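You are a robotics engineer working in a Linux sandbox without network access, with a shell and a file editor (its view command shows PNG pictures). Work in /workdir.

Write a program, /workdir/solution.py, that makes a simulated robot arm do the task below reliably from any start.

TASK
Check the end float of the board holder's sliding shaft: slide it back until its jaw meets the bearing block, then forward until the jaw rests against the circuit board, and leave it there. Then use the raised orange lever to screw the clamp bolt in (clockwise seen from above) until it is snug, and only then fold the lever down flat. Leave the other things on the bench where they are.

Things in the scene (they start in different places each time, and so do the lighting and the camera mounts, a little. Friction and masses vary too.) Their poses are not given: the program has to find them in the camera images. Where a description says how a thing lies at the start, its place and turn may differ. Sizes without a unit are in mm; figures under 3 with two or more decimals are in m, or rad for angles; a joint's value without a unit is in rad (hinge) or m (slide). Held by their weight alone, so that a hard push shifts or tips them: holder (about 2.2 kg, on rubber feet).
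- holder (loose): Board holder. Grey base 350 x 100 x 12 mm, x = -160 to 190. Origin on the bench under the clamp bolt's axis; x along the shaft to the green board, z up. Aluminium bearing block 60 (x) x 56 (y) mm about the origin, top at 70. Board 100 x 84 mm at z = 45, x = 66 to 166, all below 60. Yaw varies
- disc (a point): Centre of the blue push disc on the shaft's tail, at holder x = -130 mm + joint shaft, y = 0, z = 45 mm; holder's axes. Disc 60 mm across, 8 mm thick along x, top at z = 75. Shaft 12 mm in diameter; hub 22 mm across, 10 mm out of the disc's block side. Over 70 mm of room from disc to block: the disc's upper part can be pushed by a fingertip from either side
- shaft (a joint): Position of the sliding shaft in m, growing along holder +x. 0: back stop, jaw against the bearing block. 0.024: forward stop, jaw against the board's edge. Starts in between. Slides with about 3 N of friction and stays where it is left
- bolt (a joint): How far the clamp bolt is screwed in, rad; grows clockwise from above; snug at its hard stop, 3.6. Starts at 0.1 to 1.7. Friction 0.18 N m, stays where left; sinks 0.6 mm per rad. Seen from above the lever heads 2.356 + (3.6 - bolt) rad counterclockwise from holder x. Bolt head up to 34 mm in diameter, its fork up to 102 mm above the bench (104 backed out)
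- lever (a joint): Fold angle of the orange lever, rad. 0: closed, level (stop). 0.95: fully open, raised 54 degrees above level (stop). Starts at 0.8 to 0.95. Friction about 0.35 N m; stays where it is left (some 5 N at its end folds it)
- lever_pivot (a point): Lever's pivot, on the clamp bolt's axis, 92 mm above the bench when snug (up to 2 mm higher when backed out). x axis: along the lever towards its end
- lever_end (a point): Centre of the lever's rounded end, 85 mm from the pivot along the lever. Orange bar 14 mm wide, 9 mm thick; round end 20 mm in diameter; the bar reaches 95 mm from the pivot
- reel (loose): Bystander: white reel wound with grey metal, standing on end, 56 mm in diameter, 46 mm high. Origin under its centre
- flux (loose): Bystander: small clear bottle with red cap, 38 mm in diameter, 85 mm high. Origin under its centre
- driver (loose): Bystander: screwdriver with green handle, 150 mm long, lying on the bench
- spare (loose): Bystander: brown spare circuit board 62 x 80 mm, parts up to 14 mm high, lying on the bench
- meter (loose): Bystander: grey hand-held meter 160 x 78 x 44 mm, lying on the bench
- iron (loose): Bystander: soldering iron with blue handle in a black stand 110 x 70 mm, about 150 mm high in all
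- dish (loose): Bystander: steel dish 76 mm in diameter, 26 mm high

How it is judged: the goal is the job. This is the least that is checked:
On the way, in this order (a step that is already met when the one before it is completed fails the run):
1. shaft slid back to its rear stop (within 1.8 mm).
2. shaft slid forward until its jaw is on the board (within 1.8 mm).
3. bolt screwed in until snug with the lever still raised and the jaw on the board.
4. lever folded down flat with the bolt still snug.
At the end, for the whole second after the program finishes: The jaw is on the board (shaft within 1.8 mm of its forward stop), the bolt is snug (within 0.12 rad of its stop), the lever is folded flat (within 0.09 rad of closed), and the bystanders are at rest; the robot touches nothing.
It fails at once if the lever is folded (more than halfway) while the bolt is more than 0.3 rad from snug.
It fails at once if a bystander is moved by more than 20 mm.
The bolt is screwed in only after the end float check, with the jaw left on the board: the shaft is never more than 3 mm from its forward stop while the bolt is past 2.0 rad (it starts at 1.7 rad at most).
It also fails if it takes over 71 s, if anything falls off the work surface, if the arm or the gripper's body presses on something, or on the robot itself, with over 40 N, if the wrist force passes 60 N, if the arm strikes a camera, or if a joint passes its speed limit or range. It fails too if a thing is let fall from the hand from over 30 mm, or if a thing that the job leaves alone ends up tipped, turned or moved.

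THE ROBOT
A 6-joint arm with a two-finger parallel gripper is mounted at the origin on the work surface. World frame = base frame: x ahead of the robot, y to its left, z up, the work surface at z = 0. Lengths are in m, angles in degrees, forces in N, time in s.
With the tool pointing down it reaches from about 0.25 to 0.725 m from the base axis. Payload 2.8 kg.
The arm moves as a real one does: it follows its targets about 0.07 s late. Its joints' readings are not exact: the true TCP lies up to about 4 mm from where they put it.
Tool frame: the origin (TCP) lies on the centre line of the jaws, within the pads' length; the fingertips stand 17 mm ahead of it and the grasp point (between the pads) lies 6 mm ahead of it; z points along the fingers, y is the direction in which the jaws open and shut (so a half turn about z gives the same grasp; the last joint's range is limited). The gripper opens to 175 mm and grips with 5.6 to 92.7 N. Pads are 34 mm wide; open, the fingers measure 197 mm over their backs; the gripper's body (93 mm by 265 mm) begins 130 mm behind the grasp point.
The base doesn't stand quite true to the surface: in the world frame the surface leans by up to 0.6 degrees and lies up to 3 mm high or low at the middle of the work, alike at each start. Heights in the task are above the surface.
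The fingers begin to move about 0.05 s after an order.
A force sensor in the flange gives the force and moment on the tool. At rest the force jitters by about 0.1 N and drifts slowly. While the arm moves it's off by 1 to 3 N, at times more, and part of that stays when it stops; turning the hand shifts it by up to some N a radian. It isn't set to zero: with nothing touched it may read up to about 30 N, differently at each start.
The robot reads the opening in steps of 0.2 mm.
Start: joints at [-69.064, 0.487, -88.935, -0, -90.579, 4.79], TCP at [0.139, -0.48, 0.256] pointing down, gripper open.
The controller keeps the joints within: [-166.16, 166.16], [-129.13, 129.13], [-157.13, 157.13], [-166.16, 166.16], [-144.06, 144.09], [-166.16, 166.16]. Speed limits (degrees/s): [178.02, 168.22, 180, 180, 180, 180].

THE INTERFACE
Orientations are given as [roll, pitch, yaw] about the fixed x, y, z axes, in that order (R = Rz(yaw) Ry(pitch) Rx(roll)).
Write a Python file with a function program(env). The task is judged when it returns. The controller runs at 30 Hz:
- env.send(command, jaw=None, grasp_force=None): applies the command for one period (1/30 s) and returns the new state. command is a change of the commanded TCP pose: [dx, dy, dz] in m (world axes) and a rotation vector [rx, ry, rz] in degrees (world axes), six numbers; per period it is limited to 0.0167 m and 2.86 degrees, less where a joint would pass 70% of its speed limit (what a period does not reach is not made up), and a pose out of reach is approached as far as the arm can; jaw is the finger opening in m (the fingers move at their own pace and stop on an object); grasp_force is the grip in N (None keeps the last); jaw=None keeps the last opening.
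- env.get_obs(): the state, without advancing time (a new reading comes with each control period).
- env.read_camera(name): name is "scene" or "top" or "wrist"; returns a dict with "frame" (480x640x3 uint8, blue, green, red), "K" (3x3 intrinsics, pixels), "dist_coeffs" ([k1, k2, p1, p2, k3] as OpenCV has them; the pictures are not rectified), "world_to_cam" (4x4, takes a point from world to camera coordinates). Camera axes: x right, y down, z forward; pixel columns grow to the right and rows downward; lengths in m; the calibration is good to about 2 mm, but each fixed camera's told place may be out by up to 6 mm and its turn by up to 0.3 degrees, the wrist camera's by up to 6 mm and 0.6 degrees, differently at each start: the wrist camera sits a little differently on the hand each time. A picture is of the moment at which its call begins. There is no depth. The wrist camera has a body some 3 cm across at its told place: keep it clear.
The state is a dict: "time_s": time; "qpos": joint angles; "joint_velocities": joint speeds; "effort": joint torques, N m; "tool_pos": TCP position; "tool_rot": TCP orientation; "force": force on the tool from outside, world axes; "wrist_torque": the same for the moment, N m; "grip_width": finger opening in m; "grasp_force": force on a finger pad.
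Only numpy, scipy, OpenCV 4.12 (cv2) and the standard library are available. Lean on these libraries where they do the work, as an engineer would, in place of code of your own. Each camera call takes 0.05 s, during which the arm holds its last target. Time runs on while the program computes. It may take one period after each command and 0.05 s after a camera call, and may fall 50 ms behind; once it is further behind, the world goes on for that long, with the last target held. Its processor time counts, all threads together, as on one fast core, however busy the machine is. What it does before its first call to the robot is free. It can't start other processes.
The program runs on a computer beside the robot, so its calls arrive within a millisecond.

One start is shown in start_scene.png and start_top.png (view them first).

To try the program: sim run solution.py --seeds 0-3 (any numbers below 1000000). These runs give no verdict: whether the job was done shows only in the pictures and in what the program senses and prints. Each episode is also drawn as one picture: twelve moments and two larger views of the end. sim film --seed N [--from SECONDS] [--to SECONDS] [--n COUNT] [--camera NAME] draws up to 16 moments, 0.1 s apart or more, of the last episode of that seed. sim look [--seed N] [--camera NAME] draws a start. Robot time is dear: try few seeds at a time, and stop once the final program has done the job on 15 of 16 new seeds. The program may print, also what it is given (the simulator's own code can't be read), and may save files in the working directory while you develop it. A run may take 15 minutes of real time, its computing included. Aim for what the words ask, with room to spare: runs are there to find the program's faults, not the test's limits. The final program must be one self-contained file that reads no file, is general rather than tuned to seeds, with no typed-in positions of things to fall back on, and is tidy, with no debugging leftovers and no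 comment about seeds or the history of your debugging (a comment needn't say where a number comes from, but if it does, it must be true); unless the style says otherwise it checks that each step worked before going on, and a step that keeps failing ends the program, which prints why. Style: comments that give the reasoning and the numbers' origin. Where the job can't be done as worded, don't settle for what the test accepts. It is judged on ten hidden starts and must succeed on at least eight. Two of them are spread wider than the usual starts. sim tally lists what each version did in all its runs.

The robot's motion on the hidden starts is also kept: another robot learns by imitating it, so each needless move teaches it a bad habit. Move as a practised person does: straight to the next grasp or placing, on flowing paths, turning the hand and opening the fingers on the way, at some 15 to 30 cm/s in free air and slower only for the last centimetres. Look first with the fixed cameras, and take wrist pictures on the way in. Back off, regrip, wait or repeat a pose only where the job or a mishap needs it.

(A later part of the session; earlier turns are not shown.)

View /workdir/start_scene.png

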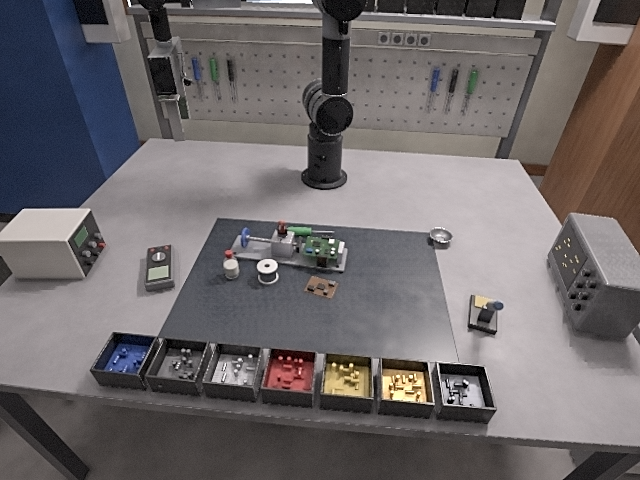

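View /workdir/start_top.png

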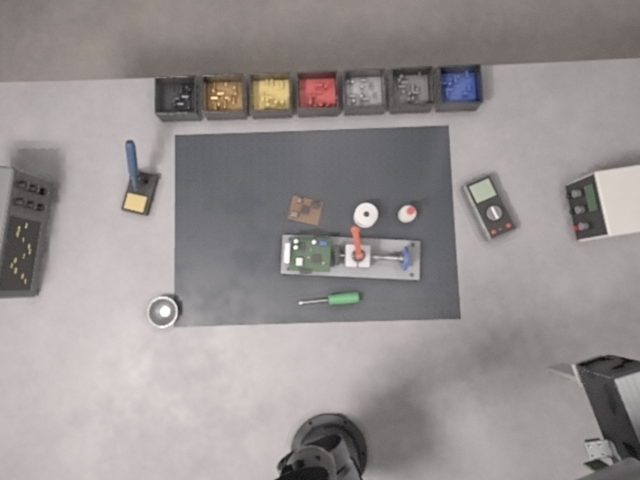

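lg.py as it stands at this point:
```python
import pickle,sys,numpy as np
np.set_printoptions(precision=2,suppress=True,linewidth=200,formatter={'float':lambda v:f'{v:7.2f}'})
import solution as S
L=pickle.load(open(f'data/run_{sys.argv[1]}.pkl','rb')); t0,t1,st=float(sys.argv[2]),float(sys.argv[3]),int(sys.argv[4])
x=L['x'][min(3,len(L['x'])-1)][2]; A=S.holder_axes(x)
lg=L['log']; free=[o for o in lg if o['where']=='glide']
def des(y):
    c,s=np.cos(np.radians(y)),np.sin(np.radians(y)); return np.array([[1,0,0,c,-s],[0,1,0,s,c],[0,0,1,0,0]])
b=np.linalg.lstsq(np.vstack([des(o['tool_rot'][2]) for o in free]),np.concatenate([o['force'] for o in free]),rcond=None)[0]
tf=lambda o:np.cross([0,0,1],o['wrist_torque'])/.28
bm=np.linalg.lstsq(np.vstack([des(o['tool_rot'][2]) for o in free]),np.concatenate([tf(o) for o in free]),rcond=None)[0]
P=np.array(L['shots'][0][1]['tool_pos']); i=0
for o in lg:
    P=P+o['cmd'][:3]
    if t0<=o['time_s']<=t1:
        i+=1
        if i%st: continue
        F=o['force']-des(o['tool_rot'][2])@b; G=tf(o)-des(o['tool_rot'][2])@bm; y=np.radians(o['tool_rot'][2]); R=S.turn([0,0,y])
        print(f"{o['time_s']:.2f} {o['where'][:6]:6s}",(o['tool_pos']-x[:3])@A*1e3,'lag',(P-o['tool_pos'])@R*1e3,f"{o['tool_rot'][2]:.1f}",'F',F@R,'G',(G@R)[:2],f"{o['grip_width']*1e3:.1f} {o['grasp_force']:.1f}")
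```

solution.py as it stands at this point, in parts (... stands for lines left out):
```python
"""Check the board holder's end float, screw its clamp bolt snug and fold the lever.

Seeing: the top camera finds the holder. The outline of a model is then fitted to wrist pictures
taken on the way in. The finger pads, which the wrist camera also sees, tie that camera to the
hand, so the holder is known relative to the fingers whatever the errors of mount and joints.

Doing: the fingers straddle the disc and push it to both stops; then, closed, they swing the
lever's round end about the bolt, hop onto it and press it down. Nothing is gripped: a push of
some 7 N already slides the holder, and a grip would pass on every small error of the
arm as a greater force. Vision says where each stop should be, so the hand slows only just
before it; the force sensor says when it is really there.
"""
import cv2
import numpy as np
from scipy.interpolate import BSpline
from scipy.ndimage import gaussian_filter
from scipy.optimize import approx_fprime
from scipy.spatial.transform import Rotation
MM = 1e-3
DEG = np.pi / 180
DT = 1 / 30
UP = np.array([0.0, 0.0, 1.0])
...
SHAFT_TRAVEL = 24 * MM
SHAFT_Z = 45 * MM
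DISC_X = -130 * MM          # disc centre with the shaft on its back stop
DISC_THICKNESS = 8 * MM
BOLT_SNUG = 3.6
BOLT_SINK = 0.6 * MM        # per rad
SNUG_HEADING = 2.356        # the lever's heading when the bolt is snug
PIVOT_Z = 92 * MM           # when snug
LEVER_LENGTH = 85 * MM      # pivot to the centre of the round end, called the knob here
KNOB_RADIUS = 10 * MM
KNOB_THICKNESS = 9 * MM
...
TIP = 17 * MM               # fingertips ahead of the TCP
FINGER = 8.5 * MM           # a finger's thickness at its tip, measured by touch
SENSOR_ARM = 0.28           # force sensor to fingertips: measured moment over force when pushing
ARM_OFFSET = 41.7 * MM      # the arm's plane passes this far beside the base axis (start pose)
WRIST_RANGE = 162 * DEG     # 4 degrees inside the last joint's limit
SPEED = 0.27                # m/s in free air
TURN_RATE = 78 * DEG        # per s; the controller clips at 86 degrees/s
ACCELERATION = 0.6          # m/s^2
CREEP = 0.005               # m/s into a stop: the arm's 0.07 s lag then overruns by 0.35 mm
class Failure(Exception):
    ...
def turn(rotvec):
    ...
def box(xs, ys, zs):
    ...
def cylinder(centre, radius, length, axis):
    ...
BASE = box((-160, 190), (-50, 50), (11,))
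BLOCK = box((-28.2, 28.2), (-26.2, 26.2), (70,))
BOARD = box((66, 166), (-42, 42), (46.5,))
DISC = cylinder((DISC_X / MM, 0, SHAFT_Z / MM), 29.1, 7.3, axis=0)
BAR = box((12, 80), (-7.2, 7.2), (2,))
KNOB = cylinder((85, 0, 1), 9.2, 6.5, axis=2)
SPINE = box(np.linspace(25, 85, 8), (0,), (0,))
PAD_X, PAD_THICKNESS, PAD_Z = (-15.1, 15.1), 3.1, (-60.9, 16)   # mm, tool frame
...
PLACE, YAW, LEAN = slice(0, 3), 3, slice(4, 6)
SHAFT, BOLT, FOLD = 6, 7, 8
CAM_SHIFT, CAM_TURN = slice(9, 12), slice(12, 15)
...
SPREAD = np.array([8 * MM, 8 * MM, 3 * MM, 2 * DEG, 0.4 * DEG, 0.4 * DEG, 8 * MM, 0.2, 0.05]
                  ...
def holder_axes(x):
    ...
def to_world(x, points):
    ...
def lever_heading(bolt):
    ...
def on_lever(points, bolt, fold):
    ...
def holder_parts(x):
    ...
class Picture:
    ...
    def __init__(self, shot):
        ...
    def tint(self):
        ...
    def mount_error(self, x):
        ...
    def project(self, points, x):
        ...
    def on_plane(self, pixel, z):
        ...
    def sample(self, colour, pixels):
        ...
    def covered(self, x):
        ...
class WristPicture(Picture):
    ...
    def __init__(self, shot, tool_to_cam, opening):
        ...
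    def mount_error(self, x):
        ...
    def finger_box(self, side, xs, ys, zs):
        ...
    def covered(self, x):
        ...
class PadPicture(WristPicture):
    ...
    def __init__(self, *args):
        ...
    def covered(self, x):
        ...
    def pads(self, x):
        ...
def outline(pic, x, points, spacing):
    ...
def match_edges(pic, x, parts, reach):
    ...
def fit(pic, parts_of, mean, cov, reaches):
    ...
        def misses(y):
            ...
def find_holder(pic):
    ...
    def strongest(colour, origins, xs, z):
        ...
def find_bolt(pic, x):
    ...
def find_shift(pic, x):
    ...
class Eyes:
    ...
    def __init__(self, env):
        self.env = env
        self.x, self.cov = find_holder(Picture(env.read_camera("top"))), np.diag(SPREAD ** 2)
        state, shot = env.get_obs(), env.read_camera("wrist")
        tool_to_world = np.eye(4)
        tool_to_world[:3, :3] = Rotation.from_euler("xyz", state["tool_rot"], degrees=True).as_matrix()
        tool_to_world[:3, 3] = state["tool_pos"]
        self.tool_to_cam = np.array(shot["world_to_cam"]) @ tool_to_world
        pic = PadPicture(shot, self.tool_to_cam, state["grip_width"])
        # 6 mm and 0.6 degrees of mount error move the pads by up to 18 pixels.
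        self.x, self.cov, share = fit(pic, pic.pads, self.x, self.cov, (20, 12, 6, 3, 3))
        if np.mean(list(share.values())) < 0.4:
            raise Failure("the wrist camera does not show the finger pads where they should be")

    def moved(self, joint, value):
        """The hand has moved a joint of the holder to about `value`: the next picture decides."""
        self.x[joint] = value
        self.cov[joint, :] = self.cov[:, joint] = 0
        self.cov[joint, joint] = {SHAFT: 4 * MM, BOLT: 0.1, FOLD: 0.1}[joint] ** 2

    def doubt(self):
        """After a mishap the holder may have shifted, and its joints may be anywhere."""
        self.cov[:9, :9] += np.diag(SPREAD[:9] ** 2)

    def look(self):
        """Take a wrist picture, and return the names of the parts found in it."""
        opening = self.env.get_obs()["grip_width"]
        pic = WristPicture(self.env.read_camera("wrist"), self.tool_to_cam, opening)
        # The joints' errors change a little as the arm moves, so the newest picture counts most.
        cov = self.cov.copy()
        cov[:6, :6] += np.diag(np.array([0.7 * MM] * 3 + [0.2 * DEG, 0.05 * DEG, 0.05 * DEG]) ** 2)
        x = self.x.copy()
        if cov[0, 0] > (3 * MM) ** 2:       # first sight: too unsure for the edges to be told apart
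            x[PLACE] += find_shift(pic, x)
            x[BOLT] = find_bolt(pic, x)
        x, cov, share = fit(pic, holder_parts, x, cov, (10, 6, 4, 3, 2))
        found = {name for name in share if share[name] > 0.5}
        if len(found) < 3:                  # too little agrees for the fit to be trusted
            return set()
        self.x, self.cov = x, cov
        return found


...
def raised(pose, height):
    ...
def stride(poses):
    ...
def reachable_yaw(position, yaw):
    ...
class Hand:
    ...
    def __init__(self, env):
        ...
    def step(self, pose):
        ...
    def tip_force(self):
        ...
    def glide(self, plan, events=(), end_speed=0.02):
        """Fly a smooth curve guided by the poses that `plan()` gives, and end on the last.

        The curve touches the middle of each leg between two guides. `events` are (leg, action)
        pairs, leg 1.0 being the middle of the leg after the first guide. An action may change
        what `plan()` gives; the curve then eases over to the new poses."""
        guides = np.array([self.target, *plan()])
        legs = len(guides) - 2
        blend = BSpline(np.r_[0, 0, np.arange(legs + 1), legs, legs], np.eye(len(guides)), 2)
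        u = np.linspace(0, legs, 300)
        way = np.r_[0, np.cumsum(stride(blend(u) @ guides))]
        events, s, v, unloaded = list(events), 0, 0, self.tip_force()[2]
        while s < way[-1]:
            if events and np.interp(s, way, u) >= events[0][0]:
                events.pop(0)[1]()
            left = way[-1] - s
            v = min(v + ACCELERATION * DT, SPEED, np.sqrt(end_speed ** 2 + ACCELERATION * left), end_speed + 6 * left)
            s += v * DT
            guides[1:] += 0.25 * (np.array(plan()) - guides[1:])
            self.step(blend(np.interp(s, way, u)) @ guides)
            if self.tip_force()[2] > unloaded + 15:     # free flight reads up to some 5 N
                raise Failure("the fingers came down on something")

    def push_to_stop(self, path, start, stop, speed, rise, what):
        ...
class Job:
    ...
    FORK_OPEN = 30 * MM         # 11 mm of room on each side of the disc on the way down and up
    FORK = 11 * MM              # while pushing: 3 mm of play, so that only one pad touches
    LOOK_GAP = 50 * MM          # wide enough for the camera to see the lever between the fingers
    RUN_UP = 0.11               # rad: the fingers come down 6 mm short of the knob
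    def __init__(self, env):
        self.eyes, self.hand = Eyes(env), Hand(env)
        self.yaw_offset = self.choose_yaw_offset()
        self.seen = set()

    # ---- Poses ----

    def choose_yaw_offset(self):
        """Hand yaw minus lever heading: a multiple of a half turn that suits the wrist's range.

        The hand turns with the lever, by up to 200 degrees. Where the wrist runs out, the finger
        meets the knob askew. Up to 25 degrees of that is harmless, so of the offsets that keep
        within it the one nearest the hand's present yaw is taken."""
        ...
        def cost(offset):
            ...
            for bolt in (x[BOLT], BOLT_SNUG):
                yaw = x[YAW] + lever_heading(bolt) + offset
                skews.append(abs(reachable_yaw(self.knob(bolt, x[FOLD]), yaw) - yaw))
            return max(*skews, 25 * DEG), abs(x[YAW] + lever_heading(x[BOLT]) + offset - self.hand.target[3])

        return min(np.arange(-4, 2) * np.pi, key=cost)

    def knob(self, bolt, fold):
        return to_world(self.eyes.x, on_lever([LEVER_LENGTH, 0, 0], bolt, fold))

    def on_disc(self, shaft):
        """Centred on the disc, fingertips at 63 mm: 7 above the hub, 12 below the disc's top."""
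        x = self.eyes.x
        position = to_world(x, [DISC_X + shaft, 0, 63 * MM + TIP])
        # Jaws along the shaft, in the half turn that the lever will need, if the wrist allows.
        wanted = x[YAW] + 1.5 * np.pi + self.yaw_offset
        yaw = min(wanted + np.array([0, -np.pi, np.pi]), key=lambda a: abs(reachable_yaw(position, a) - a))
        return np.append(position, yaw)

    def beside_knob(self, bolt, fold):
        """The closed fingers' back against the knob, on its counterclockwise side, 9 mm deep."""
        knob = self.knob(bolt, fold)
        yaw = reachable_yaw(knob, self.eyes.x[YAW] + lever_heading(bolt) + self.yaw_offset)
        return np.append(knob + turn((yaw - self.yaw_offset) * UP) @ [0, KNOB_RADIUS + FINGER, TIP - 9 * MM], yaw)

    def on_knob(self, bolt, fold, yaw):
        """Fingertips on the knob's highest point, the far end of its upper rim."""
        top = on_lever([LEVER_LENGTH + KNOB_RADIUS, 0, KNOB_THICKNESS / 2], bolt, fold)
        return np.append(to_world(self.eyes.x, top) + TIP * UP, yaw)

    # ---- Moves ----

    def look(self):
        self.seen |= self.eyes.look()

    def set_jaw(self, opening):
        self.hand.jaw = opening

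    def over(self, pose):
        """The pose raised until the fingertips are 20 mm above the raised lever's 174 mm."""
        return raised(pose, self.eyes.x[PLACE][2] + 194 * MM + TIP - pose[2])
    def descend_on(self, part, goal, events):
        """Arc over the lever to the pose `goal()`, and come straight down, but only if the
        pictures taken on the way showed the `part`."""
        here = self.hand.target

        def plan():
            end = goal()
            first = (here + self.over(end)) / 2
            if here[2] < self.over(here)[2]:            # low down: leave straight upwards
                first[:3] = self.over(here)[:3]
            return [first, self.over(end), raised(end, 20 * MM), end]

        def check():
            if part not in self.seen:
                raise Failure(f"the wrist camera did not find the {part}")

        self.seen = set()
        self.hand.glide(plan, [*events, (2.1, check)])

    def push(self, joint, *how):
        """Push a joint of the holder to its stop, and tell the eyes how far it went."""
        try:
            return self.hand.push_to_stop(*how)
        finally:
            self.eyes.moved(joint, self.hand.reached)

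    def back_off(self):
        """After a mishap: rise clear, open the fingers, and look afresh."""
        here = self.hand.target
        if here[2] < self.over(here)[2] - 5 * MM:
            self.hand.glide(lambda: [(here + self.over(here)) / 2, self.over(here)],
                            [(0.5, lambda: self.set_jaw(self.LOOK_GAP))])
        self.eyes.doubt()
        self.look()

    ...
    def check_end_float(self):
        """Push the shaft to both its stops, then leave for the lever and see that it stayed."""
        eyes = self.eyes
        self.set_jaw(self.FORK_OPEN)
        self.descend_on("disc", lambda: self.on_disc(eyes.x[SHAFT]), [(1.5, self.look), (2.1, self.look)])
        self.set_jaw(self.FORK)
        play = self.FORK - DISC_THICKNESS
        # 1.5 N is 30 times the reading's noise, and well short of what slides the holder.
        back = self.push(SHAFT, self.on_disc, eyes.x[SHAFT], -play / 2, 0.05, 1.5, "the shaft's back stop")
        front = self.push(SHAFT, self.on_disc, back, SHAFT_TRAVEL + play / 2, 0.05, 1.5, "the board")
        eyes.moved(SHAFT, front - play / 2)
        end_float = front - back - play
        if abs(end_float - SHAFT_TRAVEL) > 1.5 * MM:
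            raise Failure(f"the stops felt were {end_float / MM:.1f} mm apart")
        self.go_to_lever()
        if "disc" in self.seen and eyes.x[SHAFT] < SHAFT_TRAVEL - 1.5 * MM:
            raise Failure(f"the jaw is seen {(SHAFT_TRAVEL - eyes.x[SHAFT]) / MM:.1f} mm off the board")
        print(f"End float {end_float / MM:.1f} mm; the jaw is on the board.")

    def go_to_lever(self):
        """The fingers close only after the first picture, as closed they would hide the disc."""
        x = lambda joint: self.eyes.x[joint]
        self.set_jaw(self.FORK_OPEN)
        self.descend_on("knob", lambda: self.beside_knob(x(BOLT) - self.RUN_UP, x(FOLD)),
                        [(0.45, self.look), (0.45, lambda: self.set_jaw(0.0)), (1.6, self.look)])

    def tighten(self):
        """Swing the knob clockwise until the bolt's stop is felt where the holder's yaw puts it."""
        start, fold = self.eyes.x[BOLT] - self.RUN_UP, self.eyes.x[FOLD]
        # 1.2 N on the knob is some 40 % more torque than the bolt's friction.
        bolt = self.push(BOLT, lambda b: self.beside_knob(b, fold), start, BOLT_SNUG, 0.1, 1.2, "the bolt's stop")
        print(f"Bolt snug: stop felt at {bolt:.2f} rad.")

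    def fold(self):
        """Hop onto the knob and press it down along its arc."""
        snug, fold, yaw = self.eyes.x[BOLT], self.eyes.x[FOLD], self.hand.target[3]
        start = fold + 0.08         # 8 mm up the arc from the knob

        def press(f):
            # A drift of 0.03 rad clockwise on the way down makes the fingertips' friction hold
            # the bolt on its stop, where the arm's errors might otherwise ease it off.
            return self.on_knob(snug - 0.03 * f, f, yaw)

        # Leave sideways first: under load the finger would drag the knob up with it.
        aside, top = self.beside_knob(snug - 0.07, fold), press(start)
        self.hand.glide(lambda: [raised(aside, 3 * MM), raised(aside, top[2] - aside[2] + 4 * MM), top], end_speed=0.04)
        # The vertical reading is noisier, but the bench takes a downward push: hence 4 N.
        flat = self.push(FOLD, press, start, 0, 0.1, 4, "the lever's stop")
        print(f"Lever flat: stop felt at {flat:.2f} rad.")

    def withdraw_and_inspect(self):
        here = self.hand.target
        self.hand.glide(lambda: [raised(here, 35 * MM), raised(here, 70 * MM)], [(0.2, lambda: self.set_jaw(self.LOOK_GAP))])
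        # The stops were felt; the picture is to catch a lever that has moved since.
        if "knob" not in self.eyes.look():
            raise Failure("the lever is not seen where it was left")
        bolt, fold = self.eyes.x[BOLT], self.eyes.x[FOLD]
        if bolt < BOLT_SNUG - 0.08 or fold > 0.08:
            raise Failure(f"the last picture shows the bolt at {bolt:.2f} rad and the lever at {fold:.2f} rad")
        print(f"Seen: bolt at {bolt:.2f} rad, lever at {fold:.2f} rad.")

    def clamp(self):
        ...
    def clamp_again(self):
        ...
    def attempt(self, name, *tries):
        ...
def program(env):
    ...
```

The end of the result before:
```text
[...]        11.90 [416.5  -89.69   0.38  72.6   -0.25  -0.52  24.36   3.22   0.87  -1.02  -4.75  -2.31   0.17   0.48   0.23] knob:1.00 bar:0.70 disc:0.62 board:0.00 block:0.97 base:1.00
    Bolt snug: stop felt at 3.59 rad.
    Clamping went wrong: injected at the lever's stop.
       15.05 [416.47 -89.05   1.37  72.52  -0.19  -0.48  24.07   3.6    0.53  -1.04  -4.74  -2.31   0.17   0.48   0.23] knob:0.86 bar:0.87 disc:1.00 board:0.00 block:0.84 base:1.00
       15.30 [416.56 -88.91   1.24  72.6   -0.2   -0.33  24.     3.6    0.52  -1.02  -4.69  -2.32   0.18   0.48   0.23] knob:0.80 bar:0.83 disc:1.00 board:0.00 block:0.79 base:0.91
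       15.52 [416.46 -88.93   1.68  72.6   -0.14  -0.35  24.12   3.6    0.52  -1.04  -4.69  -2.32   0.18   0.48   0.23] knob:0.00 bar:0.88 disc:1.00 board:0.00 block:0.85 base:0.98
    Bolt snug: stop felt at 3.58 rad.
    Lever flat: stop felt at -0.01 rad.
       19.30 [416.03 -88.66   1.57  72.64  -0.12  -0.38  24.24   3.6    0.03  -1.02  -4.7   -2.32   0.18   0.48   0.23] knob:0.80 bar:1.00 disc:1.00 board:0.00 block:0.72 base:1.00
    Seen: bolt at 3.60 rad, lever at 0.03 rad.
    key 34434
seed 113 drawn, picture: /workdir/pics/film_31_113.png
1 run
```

```bash
cd /workdir; cat > pl.py <<'E'
import pickle,sys,numpy as np,cv2
rows=[]
for k in sys.argv[1:]:
    L=pickle.load(open(f'data/run_{k}.pkl','rb')); lg=L['log']
    t=np.array([o['time_s'] for o in lg]); P=np.array([o['tool_pos'] for o in lg]); v=np.linalg.norm(np.diff(P,axis=0),axis=1)/np.diff(t)
    tf=np.array([np.cross([0,0,1],o['wrist_torque'])/.28 for o in lg]); g=np.array([o['grasp_force'] for o in lg])*2; fz=np.array([o['force'][2] for o in lg]); fz-=fz[0]
    im=np.full((330,1700,3),255,np.uint8)
    for y in (0,.1,.2,.3): cv2.line(im,(0,int(320-y*1000)),(1700,int(320-y*1000)),(220,)*3)
    for x in range(15): cv2.line(im,(x*120,0),(x*120,330),(220,)*3)
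    for T,y,c in ((t[1:],v*1000,(0,0,0)),(t,P[:,2]*1000,(255,0,0)),(t,g*10,(0,0,255))): cv2.polylines(im,[np.c_[T*120,320-y].astype(np.int32)],False,c,1,cv2.LINE_AA)
    rows.append(im); print(k,'path',(v*np.diff(t)).sum().round(3),'max dt',np.diff(t).max().round(3),t[0])
cv2.imwrite('m.png',np.vstack(rows))
E
python pl.py 3990 10209 9873; python lg.py 9873 9.0 12.1 3
```

View /workdir/m.png

```text
3990 path 1.245 max dt 0.083 0.1333
10209 path 1.387 max dt 0.083 0.1333
9873 path 1.391 max dt 0.083 0.1333
9.07 push_t [ -49.40  -27.16  165.55] lag [   2.25   -5.81    0.74] -117.7 F [   1.96    4.36    3.50] G [   1.92    3.81] 0.5 2.2
9.17 push_t [ -53.47  -20.50  165.25] lag [   1.41   -6.09    0.94] -125.6 F [  -2.10    2.53    0.42] G [  -1.59    3.09] 0.5 1.8
9.27 push_t [ -56.36  -13.58  164.89] lag [   0.88   -6.69    1.21] -133.5 F [  -3.94    4.78   -0.86] G [  -3.02    2.72] 0.5 1.6
9.37 push_t [ -57.48   -6.07  164.91] lag [  -0.35   -7.29    1.10] -140.5 F [  -2.05    2.86   -1.39] G [  -2.90    2.77] 0.5 1.6
9.47 push_t [ -55.61    2.22  165.06] lag [  -2.62   -8.50    0.83] -141.7 F [   0.41    4.46    2.25] G [   1.01    3.89] 0.5 2.3
9.57 push_t [ -51.17   11.17  165.39] lag [  -3.51   -5.68    0.44] -141.0 F [   1.96    3.70    0.11] G [   3.39    4.59] 0.5 3.2
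9.67 push_t [ -47.06   16.95  165.32] lag [  -2.87   -2.48    0.48] -140.4 F [   3.83    2.29   -0.75] G [   4.40    3.30] 0.5 3.0
9.77 push_t [ -45.05   18.83  165.17] lag [  -2.30   -1.65    0.61] -140.1 F [   2.78    2.53   -1.37] G [   3.58    3.74] 0.5 2.9
9.87 push_t [ -44.04   19.66  165.04] lag [  -2.00   -1.34    0.74] -139.9 F [   4.05    4.78   -0.42] G [   4.30    4.50] 0.5 3.4
9.97 glide  [ -43.70   19.94  165.06] lag [  -1.65   -0.78    1.03] -139.9 F [   5.08    5.50   -0.36] G [   5.00    5.33] 0.5 4.0
10.07 glide  [ -43.73   19.70  165.27] lag [   0.30    2.18    5.41] -139.9 F [   4.43    5.41   -3.30] G [   4.55    4.96] 0.5 3.6
10.17 glide  [ -45.11   18.44  170.91] lag [   0.12    2.10   11.43] -140.1 F [  -1.45   -0.29   -3.37] G [  -0.27   -0.41] 0.5 0.0
10.27 glide  [ -45.22   17.84  183.68] lag [  -1.33   -5.36    6.61] -140.3 F [  -0.35    0.64    2.05] G [  -0.13    0.12] 0.5 0.0
10.37 glide  [ -41.80   22.48  191.97] lag [  -0.91   -8.17   -1.59] -140.2 F [  -0.85    0.51    0.85] G [  -0.29   -0.39] 0.5 0.0
10.47 glide  [ -38.33   30.75  192.63] lag [  -0.38   -3.07   -2.86] -139.9 F [  -0.72   -2.33   -0.41] G [  -0.39   -1.08] 0.5 0.0
10.57 push_t [ -37.67   34.73  191.11] lag [   0.79    0.11   -2.40] -139.7 F [  -0.45   -0.99   -0.08] G [  -0.61   -0.69] 0.5 0.0
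10.67 push_t [ -38.96   36.44  188.55] lag [   2.71   -0.58   -2.68] -139.7 F [  -0.48   -0.66    3.26] G [  -0.70   -0.19] 0.5 2.1
10.77 push_t [ -41.62   39.67  185.20] lag [   4.77   -1.20   -4.31] -139.7 F [  -1.27   -0.65    5.49] G [  -0.49    0.15] 0.5 2.7
10.87 push_t [ -46.31   44.35  179.69] lag [   5.31   -1.42   -5.73] -139.7 F [  -0.67    0.82    5.48] G [  -0.79    0.14] 0.5 2.4
10.97 push_t [ -51.33   49.29  172.57] lag [   4.77   -1.12   -6.27] -139.7 F [  -1.41   -0.25    3.41] G [  -1.76    0.44] 0.5 1.7
11.07 push_t [ -55.62   53.55  164.77] lag [   4.35   -0.95   -6.74] -139.7 F [  -2.12    0.07    2.21] G [  -2.22    0.49] 0.5 1.5
11.17 push_t [ -59.45   57.13  156.15] lag [   3.74   -0.90   -6.95] -139.7 F [  -4.12   -0.36    2.34] G [  -2.88    0.41] 0.5 1.4
11.27 push_t [ -62.93   60.14  146.86] lag [   2.77   -0.89   -6.92] -139.7 F [  -2.96    0.74    3.48] G [  -3.18    0.01] 0.5 1.5
11.37 push_t [ -65.63   62.52  137.24] lag [   1.82   -0.82   -6.90] -139.7 F [  -2.19    0.47    4.16] G [  -3.39   -0.05] 0.5 1.5
11.47 push_t [ -67.42   64.21  127.86] lag [   0.87   -0.57   -5.71] -139.7 F [  -3.38    0.41    2.57] G [  -3.44    0.23] 0.5 1.6
11.57 push_t [ -68.16   64.93  121.84] lag [   0.38   -0.45   -4.51] -139.8 F [  -4.03    0.16    3.10] G [  -3.28    0.18] 0.5 1.7
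11.67 push_t [ -68.31   65.10  118.38] lag [   0.33   -0.50   -3.91] -139.8 F [  -2.76   -0.07    2.86] G [  -2.51   -0.14] 0.5 1.8
11.77 push_t [ -68.44   65.27  115.60] lag [   0.21   -0.45   -2.68] -139.8 F [  -2.01   -0.18    3.58] G [  -2.36    0.03] 0.5 2.1
11.87 push_t [ -68.60   65.47  114.14] lag [   0.01   -0.33   -1.85] -139.8 F [  -1.13   -0.69    7.47] G [  -1.16   -0.58] 0.5 4.2
11.97 glide  [ -68.62   65.49  114.01] lag [  -0.01   -0.32    2.28] -139.8 F [  -0.71   -0.81    8.44] G [  -1.01   -0.53] 0.5 4.5
12.07 glide  [ -68.82   65.79  116.37] lag [  -0.27   -0.06    9.92] -139.8 F [  -2.67    1.24   -1.78] G [  -1.54    0.42] 0.5 0.5
```

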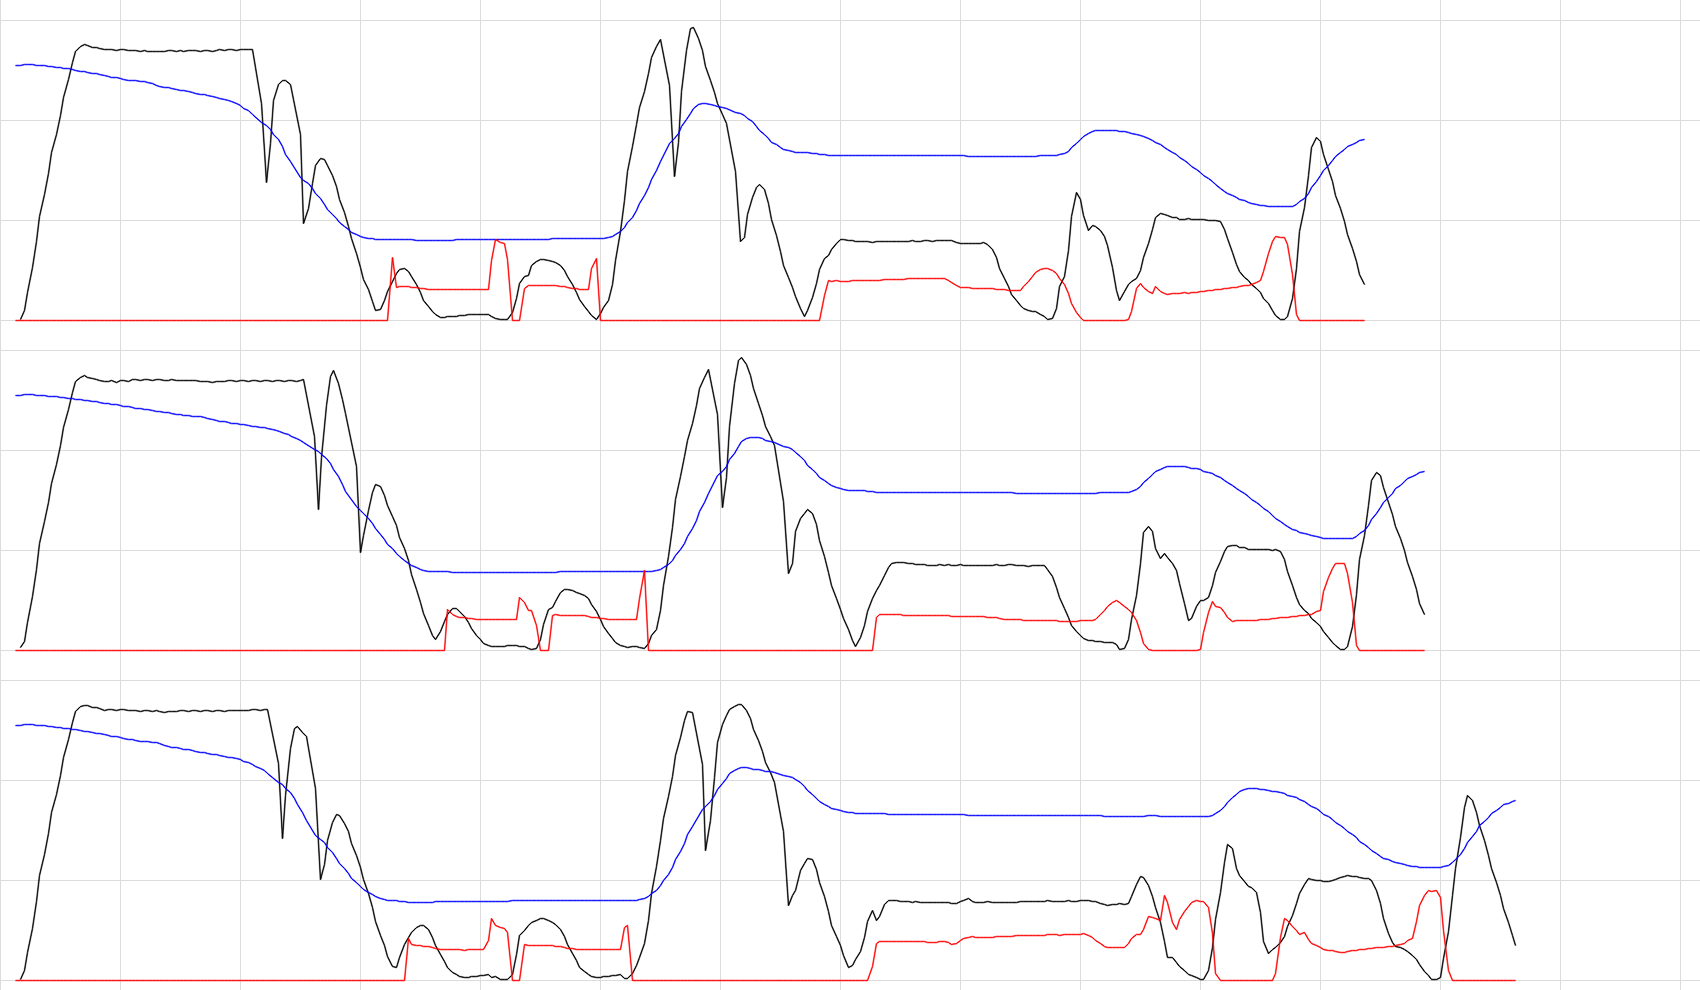

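```bash
cd /workdir; python - <<'E'
s=open('solution.py').read()
def rep(a,b):
    global s
    assert s.count(a)==1,(s.count(a),a); s=s.replace(a,b)
rep('''arm as a greater force.''','''arm as a greater force.''')
a=s.index('Doing:'); b=s.index('"""\nimport')
s=s[:a]+'''Doing: the fingers straddle the disc and push it to both stops; then, closed, they swing the
lever's round end about the bolt, hop onto it and press it down. Nothing is gripped: some 7 N
already slides the holder, and a grip would pass on the arm's small errors as greater forces than
that. Vision says where each stop should be, so the hand slows only just before it; the force
sensor says when it is really there.
'''+s[b:]
# the eyes keep what has been seen
rep('''        state, shot = env.get_obs(), env.read_camera("wrist")
''','''        self.seen = set()       # parts found in a wrist picture since they last moved
        state, shot = env.get_obs(), env.read_camera("wrist")
''')
rep('''        self.x[joint] = value
''','''        part, spread = {SHAFT: ("disc", 4 * MM), BOLT: ("knob", 0.1), FOLD: ("knob", 0.1)}[joint]
        self.seen.discard(part)
        self.x[joint] = value
''')
rep('''{SHAFT: 4 * MM, BOLT: 0.1, FOLD: 0.1}[joint] ** 2''','''spread ** 2''')
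rep('''        self.cov[:9, :9] += np.diag(SPREAD[:9] ** 2)
''','''        self.seen.clear()
        self.cov[:9, :9] += np.diag(SPREAD[:9] ** 2)

    def require(self, part):
        if part not in self.seen:
            raise Failure(f"the wrist camera did not find the {part}")
''')
rep('"""Take a wrist picture, and return the names of the parts found in it."""','"""Take a wrist picture and update the estimate with it."""')
rep('''        if len(found) < 3:                  # too little agrees for the fit to be trusted
            return set()
        self.x, self.cov = x, cov
        return found
''','''        if len(found) >= 3:                 # with fewer parts agreeing, the fit is not to be trusted
            self.x, self.cov = x, cov
            self.seen |= found
''')
rep('''        self.yaw_offset = self.choose_yaw_offset()
        self.seen = set()
''','''        self.lever_offset = self.choose_lever_offset()
        self.disc_offset = self.choose_disc_offset()
''')
s=s.replace("choose_yaw_offset","choose_lever_offset").replace("self.yaw_offset","self.lever_offset")
a=s.index('    def knob(self'); b=s.index('    def on_knob')
s=s[:a]+'''    def choose_disc_offset(self):
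        """Hand yaw minus holder yaw with the jaws along the shaft. Of the half turns that the
        wrist allows, this is the one the lever will need (it starts some 270 degrees round)."""
        x = self.eyes.x
        disc = to_world(x, [DISC_X, 0, 0])
        offsets = self.lever_offset + np.array([270, 90, 450]) * DEG
        return offsets[abs(reachable_yaw(disc, x[YAW] + offsets) - (x[YAW] + offsets)).argmin()]

    def knob(self, bolt, fold):
        return to_world(self.eyes.x, on_lever([LEVER_LENGTH, 0, 0], bolt, fold))

    def on_disc(self, shaft):
        """Centred on the disc, fingertips at 63 mm: 7 above the hub, 12 below the disc's top."""
        x = self.eyes.x
        return np.append(to_world(x, [DISC_X + shaft, 0, 63 * MM + TIP]), x[YAW] + self.disc_offset)

    def beside_knob(self, bolt, fold):
        """A closed finger's back on the knob's counterclockwise side, its tip 9 mm below the centre."""
        knob = self.knob(bolt, fold)
        heading = self.eyes.x[YAW] + lever_heading(bolt)
        yaw = reachable_yaw(knob, heading + self.lever_offset)
        skew = yaw - self.lever_offset - heading
        # Well askew, the finger meets the bar first: at the fingertip's height the raised bar's
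        # edge lies 7 mm to the side of the knob's centre and 13 mm nearer the bolt.
        gap = max(KNOB_RADIUS, (7 * np.cos(skew) + 13 * np.sin(skew)) * MM)
        return np.append(knob + turn((heading + skew) * UP) @ [0, gap + FINGER, TIP - 9 * MM], yaw)

'''+s[b:]
rep('''    def look(self):
        self.seen |= self.eyes.look()

''','')
rep('''only if the
        pictures taken on the way showed the `part`."""''','''only if the
        wrist camera has found the `part` by then."""''')
rep('''        def check():
            if part not in self.seen:
                raise Failure(f"the wrist camera did not find the {part}")

        self.seen = set()
        self.hand.glide(plan, [*events, (2.1, check)])''','''        self.hand.glide(plan, [*events, (2.1, lambda: self.eyes.require(part))])''')
rep('''        self.eyes.doubt()
        self.look()''','''        self.eyes.doubt()
        self.eyes.look()''')
rep("[(1.5, self.look), (2.1, self.look)]","[(1.5, eyes.look), (2.1, eyes.look)]")
rep('"disc" in self.seen','"disc" in eyes.seen')
a=s.index('    def go_to_lever'); b=s.index('    def tighten')
s=s[:a]+'''    def go_to_lever(self):
        """The fingers close only after the picture, as closed they would hide disc and lever."""
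        eyes = self.eyes
        self.set_jaw(self.FORK_OPEN)
        self.descend_on("knob", lambda: self.beside_knob(eyes.x[BOLT] - self.RUN_UP, eyes.x[FOLD]),
                        [(0.45, eyes.look), (0.45, lambda: self.set_jaw(0.0))])

'''+s[b:]
rep('''        bolt = self.push(BOLT, lambda b: self.beside_knob(b, fold), start, BOLT_SNUG, 0.1, 1.2, "the bolt's stop")''',
'''        bolt = self.push(BOLT, lambda b: self.beside_knob(b, fold), start, BOLT_SNUG,
                         speed=0.085, rise=1.2, what="the bolt's stop")''')
rep('''-play / 2, 0.05, 1.5, "the shaft's back stop")''','''-play / 2,
                         speed=0.05, rise=1.5, what="the shaft's back stop")''')
rep(''' + play / 2, 0.05, 1.5, "the board")''',''' + play / 2,
                          speed=0.05, rise=1.5, what="the board")''')
rep('''0, 0.1, 4, "the lever's stop")''','''0, speed=0.1, rise=4, what="the lever's stop")''')
rep("def push(self, joint, *how):","def push(self, joint, path, start, stop, **how):"); rep("push_to_stop(*how)","push_to_stop(path, start, stop, **how)")
rep('''        if "knob" not in self.eyes.look():
            raise Failure("the lever is not seen where it was left")
''','''        self.eyes.look()
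        self.eyes.require("knob")
''')
rep('''        self.hand.glide(lambda: [raised(here, 35 * MM), raised(here, 70 * MM)], [(0.2''','''        self.hand.glide(lambda: [raised(here, 35 * MM), raised(here, 70 * MM)],
                        [(0.2''')
rep('''        self.hand.glide(lambda: [raised(aside, 3 * MM), raised(aside, top[2] - aside[2] + 4 * MM), top], end_speed=0.04)''',
'''        hop = [raised(aside, 3 * MM), raised(aside, top[2] - aside[2] + 4 * MM), top]
        self.hand.glide(lambda: hop, end_speed=0.04)''')
rep('''            v = min(v + ACCELERATION * DT, SPEED, np.sqrt(end_speed ** 2 + ACCELERATION * left), end_speed + 6 * left)
''','''            # Brake at half the acceleration, and more gently still over the last centimetre or two.
            braking = min(np.sqrt(end_speed ** 2 + ACCELERATION * left), end_speed + 6 * left)
            v = min(v + ACCELERATION * DT, SPEED, braking)
''')
open('solution.py','w').write(s)
E
sed -n '1,60p' solution.py; sed -n '/^class Eyes/,$p' solution.py; awk 'length>112' solution.py
```

```text
"""Check the board holder's end float, screw its clamp bolt snug and fold the lever.

Seeing: the top camera finds the holder. The outline of a model is then fitted to wrist pictures
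taken on the way in. The finger pads, which the wrist camera also sees, tie that camera to the
hand, so the holder is known relative to the fingers whatever the errors of mount and joints.

Doing: the fingers straddle the disc and push it to both stops; then, closed, they swing the
lever's round end about the bolt, hop onto it and press it down. Nothing is gripped: some 7 N
already slides the holder, and a grip would pass on the arm's small errors as greater forces than
that. Vision says where each stop should be, so the hand slows only just before it; the force
sensor says when it is really there.
"""
import cv2
import numpy as np
from scipy.interpolate import BSpline
from scipy.ndimage import gaussian_filter
from scipy.optimize import approx_fprime
from scipy.spatial.transform import Rotation

MM = 1e-3
DEG = np.pi / 180
DT = 1 / 30
UP = np.array([0.0, 0.0, 1.0])

# ---- The holder, from the task's description (holder frame; m and rad) ----
SHAFT_TRAVEL = 24 * MM
SHAFT_Z = 45 * MM
DISC_X = -130 * MM          # disc centre with the shaft on its back stop
DISC_THICKNESS = 8 * MM
BOLT_SNUG = 3.6
BOLT_SINK = 0.6 * MM        # per rad
SNUG_HEADING = 2.356        # the lever's heading when the bolt is snug
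PIVOT_Z = 92 * MM           # when snug
LEVER_LENGTH = 85 * MM      # pivot to the centre of the round end, called the knob here
KNOB_RADIUS = 10 * MM
KNOB_THICKNESS = 9 * MM

# ---- The robot ----
TIP = 17 * MM               # fingertips ahead of the TCP
FINGER = 8.5 * MM           # a finger's thickness at its tip, measured by touch
SENSOR_ARM = 0.28           # force sensor to fingertips: measured moment over force when pushing
ARM_OFFSET = 41.7 * MM      # the arm's plane passes this far beside the base axis (start pose)
WRIST_RANGE = 162 * DEG     # 4 degrees inside the last joint's limit
SPEED = 0.27                # m/s in free air
TURN_RATE = 78 * DEG        # per s; the controller clips at 86 degrees/s
ACCELERATION = 0.6          # m/s^2
CREEP = 0.005               # m/s into a stop: the arm's 0.07 s lag then overruns by 0.35 mm


class Failure(Exception):
    """A step did not work; the message says why."""


# ======================================== The model ========================================

def turn(rotvec):
    return cv2.Rodrigues(np.array(rotvec, float))[0]


def box(xs, ys, zs):
class Eyes:
    """Keeps the estimate `x` of the holder, and improves it with each wrist picture."""

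    def __init__(self, env):
        self.env = env
        self.x, self.cov = find_holder(Picture(env.read_camera("top"))), np.diag(SPREAD ** 2)
        self.seen = set()       # parts found in a wrist picture since they last moved
        state, shot = env.get_obs(), env.read_camera("wrist")
        tool_to_world = np.eye(4)
        tool_to_world[:3, :3] = Rotation.from_euler("xyz", state["tool_rot"], degrees=True).as_matrix()
        tool_to_world[:3, 3] = state["tool_pos"]
        self.tool_to_cam = np.array(shot["world_to_cam"]) @ tool_to_world
        pic = PadPicture(shot, self.tool_to_cam, state["grip_width"])
        # 6 mm and 0.6 degrees of mount error move the pads by up to 18 pixels.
        self.x, self.cov, share = fit(pic, pic.pads, self.x, self.cov, (20, 12, 6, 3, 3))
        if np.mean(list(share.values())) < 0.4:
            raise Failure("the wrist camera does not show the finger pads where they should be")

    def moved(self, joint, value):
        """The hand has moved a joint of the holder to about `value`: the next picture decides."""
        part, spread = {SHAFT: ("disc", 4 * MM), BOLT: ("knob", 0.1), FOLD: ("knob", 0.1)}[joint]
        self.seen.discard(part)
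        self.x[joint] = value
        self.cov[joint, :] = self.cov[:, joint] = 0
        self.cov[joint, joint] = spread ** 2

    def doubt(self):
        """After a mishap the holder may have shifted, and its joints may be anywhere."""
        self.seen.clear()
        self.cov[:9, :9] += np.diag(SPREAD[:9] ** 2)

    def require(self, part):
        if part not in self.seen:
            raise Failure(f"the wrist camera did not find the {part}")

    def look(self):
        """Take a wrist picture and update the estimate with it."""
        opening = self.env.get_obs()["grip_width"]
        pic = WristPicture(self.env.read_camera("wrist"), self.tool_to_cam, opening)
        # The joints' errors change a little as the arm moves, so the newest picture counts most.
        cov = self.cov.copy()
        cov[:6, :6] += np.diag(np.array([0.7 * MM] * 3 + [0.2 * DEG, 0.05 * DEG, 0.05 * DEG]) ** 2)
        x = self.x.copy()
        if cov[0, 0] > (3 * MM) ** 2:       # first sight: too unsure for the edges to be told apart
            x[PLACE] += find_shift(pic, x)
            x[BOLT] = find_bolt(pic, x)
        x, cov, share = fit(pic, holder_parts, x, cov, (10, 6, 4, 3, 2))
        found = {name for name in share if share[name] > 0.5}
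        if len(found) >= 3:                 # with fewer parts agreeing, the fit is not to be trusted
            self.x, self.cov = x, cov
            self.seen |= found


# ========================================= Moving ==========================================

def raised(pose, height):
    return pose + [0, 0, height, 0]


def stride(poses):
    """Length of each step between poses; a turn counts as the way that takes as long."""
    d = np.diff(poses, axis=0)
    return np.maximum(np.linalg.norm(d[:, :3], axis=1), abs(d[:, 3]) * SPEED / TURN_RATE)


def reachable_yaw(position, yaw):
    """The nearest yaw the wrist allows there. Pointing down, last joint = first joint - yaw."""
    first_joint = np.arctan2(position[1], position[0]) + np.arcsin(ARM_OFFSET / np.hypot(*position[:2]))
    return np.clip(yaw, first_joint - WRIST_RANGE, first_joint + WRIST_RANGE)


class Hand:
    """The gripper, always pointing down. A pose is (x, y, z, yaw)."""

    def __init__(self, env):
        self.env = env
        self.state = env.get_obs()
        self.target = np.append(self.state["tool_pos"], self.state["tool_rot"][2] * DEG)
        self.jaw = None
        self.reached = None     # how far along its path the last push got

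    def step(self, pose):
        d = pose - self.target
        # 40 N holds the fingers at their opening against the 10 N or so that they push with.
        self.state = self.env.send([*d[:3], 0, 0, d[3] / DEG], jaw=self.jaw, grasp_force=40)
        self.target = np.array(pose)

    def tip_force(self):
        """Force on the fingertips, with the sensor's unknown offset.

        The level part is taken from the moment, which is some ten times quieter in motion."""
        return np.cross(UP, self.state["wrist_torque"]) / SENSOR_ARM + self.state["force"][2] * UP

    def glide(self, plan, events=(), end_speed=0.02):
        """Fly a smooth curve guided by the poses that `plan()` gives, and end on the last.

        The curve touches the middle of each leg between two guides. `events` are (leg, action)
        pairs, leg 1.0 being the middle of the leg after the first guide. An action may change
        what `plan()` gives; the curve then eases over to the new poses."""
        guides = np.array([self.target, *plan()])
        legs = len(guides) - 2
        blend = BSpline(np.r_[0, 0, np.arange(legs + 1), legs, legs], np.eye(len(guides)), 2)
        u = np.linspace(0, legs, 300)
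        way = np.r_[0, np.cumsum(stride(blend(u) @ guides))]
        events, s, v, unloaded = list(events), 0, 0, self.tip_force()[2]
        while s < way[-1]:
            if events and np.interp(s, way, u) >= events[0][0]:
                events.pop(0)[1]()
            left = way[-1] - s
            # Brake at half the acceleration, and more gently still over the last centimetre or two.
            braking = min(np.sqrt(end_speed ** 2 + ACCELERATION * left), end_speed + 6 * left)
            v = min(v + ACCELERATION * DT, SPEED, braking)
            s += v * DT
            guides[1:] += 0.25 * (np.array(plan()) - guides[1:])
            self.step(blend(np.interp(s, way, u)) @ guides)
            if self.tip_force()[2] > unloaded + 15:     # free flight reads up to some 5 N
                raise Failure("the fingers came down on something")

    def push_to_stop(self, path, start, stop, speed, rise, what):
        """Push along the poses `path(q)` from q = start until a hard stop is felt near q = stop.

        A stop is a load `rise` N above the sliding friction just before it. Joint friction can
        leave the arm millimetres behind its target, so the way left is always reckoned from
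        where the hand really is."""
        sign = np.sign(stop - start)
        q, v, loads, friction = start, 0, [], None
        while True:
            tangent = (path(q + sign * 1e-4) - path(q)) / 1e-4
            scale = np.linalg.norm(tangent[:3])         # m of way per unit of q
            ahead = tangent[:3] / scale
            lag = (self.target[:3] - self.state["tool_pos"]) @ ahead
            self.reached = q - sign * lag / scale
            left = (stop - self.reached) * sign * scale
            loads.append(-self.tip_force() @ ahead)

            if friction is None and left < 3 * MM:      # vision is good to about 1 mm
                friction = np.percentile(loads[-10:], 75)   # high: the load dips if the arm hesitates
                if abs(stop - start) * scale < 8 * MM:      # too short to have felt the 3 N of friction
                    friction = max(friction, loads[0] + 3)
            if friction is not None and loads[-1] > friction + rise:
                return self.reached
            if loads[-1] > min(loads[-30:]) + 20 or lag > 15 * MM:
                raise Failure(f"blocked {left / MM:.0f} mm before {what}")
            if left < -4 * MM:
                raise Failure(f"felt nothing at {what}")

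            turn_limit = TURN_RATE * scale / max(abs(tangent[3]), 1e-9)
            v = min(v + ACCELERATION / 2 * DT, speed, turn_limit, max(CREEP, 4 * left))
            q += sign * v * DT / scale
            self.step(path(q))


# ========================================= The job =========================================

class Job:
    """The three steps, and the hand poses they use, all derived from the eyes' estimate."""

    FORK_OPEN = 30 * MM         # 11 mm of room on each side of the disc on the way down and up
    FORK = 11 * MM              # while pushing: 3 mm of play, so that only one pad touches
    LOOK_GAP = 50 * MM          # wide enough for the camera to see the lever between the fingers
    RUN_UP = 0.11               # rad: the fingers come down 6 mm short of the knob

    def __init__(self, env):
        self.eyes, self.hand = Eyes(env), Hand(env)
        self.lever_offset = self.choose_lever_offset()
        self.disc_offset = self.choose_disc_offset()

    # ---- Poses ----

    def choose_lever_offset(self):
        """Hand yaw minus lever heading: a multiple of a half turn that suits the wrist's range.

        The hand turns with the lever, by up to 200 degrees. Where the wrist runs out, the finger
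        meets the knob askew. Up to 25 degrees of that is harmless, so of the offsets that keep
        within it the one nearest the hand's present yaw is taken."""
        x = self.eyes.x

        def cost(offset):
            skews = []
            for bolt in (x[BOLT], BOLT_SNUG):
                yaw = x[YAW] + lever_heading(bolt) + offset
                skews.append(abs(reachable_yaw(self.knob(bolt, x[FOLD]), yaw) - yaw))
            return max(*skews, 25 * DEG), abs(x[YAW] + lever_heading(x[BOLT]) + offset - self.hand.target[3])

        return min(np.arange(-4, 2) * np.pi, key=cost)

    def choose_disc_offset(self):
        """Hand yaw minus holder yaw with the jaws along the shaft. Of the half turns that the
        wrist allows, this is the one the lever will need (it starts some 270 degrees round)."""
        x = self.eyes.x
        disc = to_world(x, [DISC_X, 0, 0])
        offsets = self.lever_offset + np.array([270, 90, 450]) * DEG
        return offsets[abs(reachable_yaw(disc, x[YAW] + offsets) - (x[YAW] + offsets)).argmin()]

    def knob(self, bolt, fold):
        return to_world(self.eyes.x, on_lever([LEVER_LENGTH, 0, 0], bolt, fold))

    def on_disc(self, shaft):
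        """Centred on the disc, fingertips at 63 mm: 7 above the hub, 12 below the disc's top."""
        x = self.eyes.x
        return np.append(to_world(x, [DISC_X + shaft, 0, 63 * MM + TIP]), x[YAW] + self.disc_offset)

    def beside_knob(self, bolt, fold):
        """A closed finger's back on the knob's counterclockwise side, its tip 9 mm below the centre."""
        knob = self.knob(bolt, fold)
        heading = self.eyes.x[YAW] + lever_heading(bolt)
        yaw = reachable_yaw(knob, heading + self.lever_offset)
        skew = yaw - self.lever_offset - heading
        # Well askew, the finger meets the bar first: at the fingertip's height the raised bar's
        # edge lies 7 mm to the side of the knob's centre and 13 mm nearer the bolt.
        gap = max(KNOB_RADIUS, (7 * np.cos(skew) + 13 * np.sin(skew)) * MM)
        return np.append(knob + turn((heading + skew) * UP) @ [0, gap + FINGER, TIP - 9 * MM], yaw)

    def on_knob(self, bolt, fold, yaw):
        """Fingertips on the knob's highest point, the far end of its upper rim."""
        top = on_lever([LEVER_LENGTH + KNOB_RADIUS, 0, KNOB_THICKNESS / 2], bolt, fold)
        return np.append(to_world(self.eyes.x, top) + TIP * UP, yaw)

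    # ---- Moves ----

    def set_jaw(self, opening):
        self.hand.jaw = opening

    def over(self, pose):
        """The pose raised until the fingertips are 20 mm above the raised lever's 174 mm."""
        return raised(pose, self.eyes.x[PLACE][2] + 194 * MM + TIP - pose[2])

    def descend_on(self, part, goal, events):
        """Arc over the lever to the pose `goal()`, and come straight down, but only if the
        wrist camera has found the `part` by then."""
        here = self.hand.target

        def plan():
            end = goal()
            first = (here + self.over(end)) / 2
            if here[2] < self.over(here)[2]:            # low down: leave straight upwards
                first[:3] = self.over(here)[:3]
            return [first, self.over(end), raised(end, 20 * MM), end]

        self.hand.glide(plan, [*events, (2.1, lambda: self.eyes.require(part))])

    def push(self, joint, path, start, stop, **how):
        """Push a joint of the holder to its stop, and tell the eyes how far it went."""
        try:
            return self.hand.push_to_stop(path, start, stop, **how)
        finally:
            self.eyes.moved(joint, self.hand.reached)

    def back_off(self):
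        """After a mishap: rise clear, open the fingers, and look afresh."""
        here = self.hand.target
        if here[2] < self.over(here)[2] - 5 * MM:
            self.hand.glide(lambda: [(here + self.over(here)) / 2, self.over(here)],
                            [(0.5, lambda: self.set_jaw(self.LOOK_GAP))])
        self.eyes.doubt()
        self.eyes.look()

    # ---- Steps ----

    def check_end_float(self):
        """Push the shaft to both its stops, then leave for the lever and see that it stayed."""
        eyes = self.eyes
        self.set_jaw(self.FORK_OPEN)
        self.descend_on("disc", lambda: self.on_disc(eyes.x[SHAFT]), [(1.5, eyes.look), (2.1, eyes.look)])
        self.set_jaw(self.FORK)
        play = self.FORK - DISC_THICKNESS
        # 1.5 N is 30 times the reading's noise, and well short of what slides the holder.
        back = self.push(SHAFT, self.on_disc, eyes.x[SHAFT], -play / 2,
                         speed=0.05, rise=1.5, what="the shaft's back stop")
        front = self.push(SHAFT, self.on_disc, back, SHAFT_TRAVEL + play / 2,
                          speed=0.05, rise=1.5, what="the board")
        eyes.moved(SHAFT, front - play / 2)
        end_float = front - back - play
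        if abs(end_float - SHAFT_TRAVEL) > 1.5 * MM:
            raise Failure(f"the stops felt were {end_float / MM:.1f} mm apart")
        self.go_to_lever()
        if "disc" in eyes.seen and eyes.x[SHAFT] < SHAFT_TRAVEL - 1.5 * MM:
            raise Failure(f"the jaw is seen {(SHAFT_TRAVEL - eyes.x[SHAFT]) / MM:.1f} mm off the board")
        print(f"End float {end_float / MM:.1f} mm; the jaw is on the board.")

    def go_to_lever(self):
        """The fingers close only after the picture, as closed they would hide disc and lever."""
        eyes = self.eyes
        self.set_jaw(self.FORK_OPEN)
        self.descend_on("knob", lambda: self.beside_knob(eyes.x[BOLT] - self.RUN_UP, eyes.x[FOLD]),
                        [(0.45, eyes.look), (0.45, lambda: self.set_jaw(0.0))])

    def tighten(self):
        """Swing the knob clockwise until the bolt's stop is felt where the holder's yaw puts it."""
        start, fold = self.eyes.x[BOLT] - self.RUN_UP, self.eyes.x[FOLD]
        # 1.2 N on the knob is some 40 % more torque than the bolt's friction.
        bolt = self.push(BOLT, lambda b: self.beside_knob(b, fold), start, BOLT_SNUG,
                         speed=0.085, rise=1.2, what="the bolt's stop")
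        print(f"Bolt snug: stop felt at {bolt:.2f} rad.")

    def fold(self):
        """Hop onto the knob and press it down along its arc."""
        snug, fold, yaw = self.eyes.x[BOLT], self.eyes.x[FOLD], self.hand.target[3]
        start = fold + 0.08         # 8 mm up the arc from the knob

        def press(f):
            # A drift of 0.03 rad clockwise on the way down makes the fingertips' friction hold
            # the bolt on its stop, where the arm's errors might otherwise ease it off.
            return self.on_knob(snug - 0.03 * f, f, yaw)

        # Leave sideways first: under load the finger would drag the knob up with it.
        aside, top = self.beside_knob(snug - 0.07, fold), press(start)
        hop = [raised(aside, 3 * MM), raised(aside, top[2] - aside[2] + 4 * MM), top]
        self.hand.glide(lambda: hop, end_speed=0.04)
        # The vertical reading is noisier, but the bench takes a downward push: hence 4 N.
        flat = self.push(FOLD, press, start, 0, speed=0.1, rise=4, what="the lever's stop")
        print(f"Lever flat: stop felt at {flat:.2f} rad.")

    def withdraw_and_inspect(self):
        here = self.hand.target
        self.hand.glide(lambda: [raised(here, 35 * MM), raised(here, 70 * MM)],
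                        [(0.2, lambda: self.set_jaw(self.LOOK_GAP))])
        # The stops were felt; the picture is to catch a lever that has moved since.
        self.eyes.look()
        self.eyes.require("knob")
        bolt, fold = self.eyes.x[BOLT], self.eyes.x[FOLD]
        if bolt < BOLT_SNUG - 0.08 or fold > 0.08:
            raise Failure(f"the last picture shows the bolt at {bolt:.2f} rad and the lever at {fold:.2f} rad")
        print(f"Seen: bolt at {bolt:.2f} rad, lever at {fold:.2f} rad.")

    def clamp(self):
        self.tighten()
        self.fold()
        self.withdraw_and_inspect()

    def clamp_again(self):
        self.go_to_lever()
        self.clamp()

    def attempt(self, name, *tries):
        """Carry out the first of `tries` that works, backing off after each that does not."""
        for action in tries:
            try:
                return action()
            except Failure as why:
                print(f"{name} went wrong: {why}.")
                self.back_off()
        raise Failure(f"{name.lower()} failed {len(tries)} times")


def program(env):
    try:
        job = Job(env)
        job.attempt("The end float check", *[job.check_end_float] * 3)
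        job.attempt("Clamping", job.clamp, job.clamp_again, job.clamp_again)
    except Failure as why:
        print(f"Giving up: {why}.")
```

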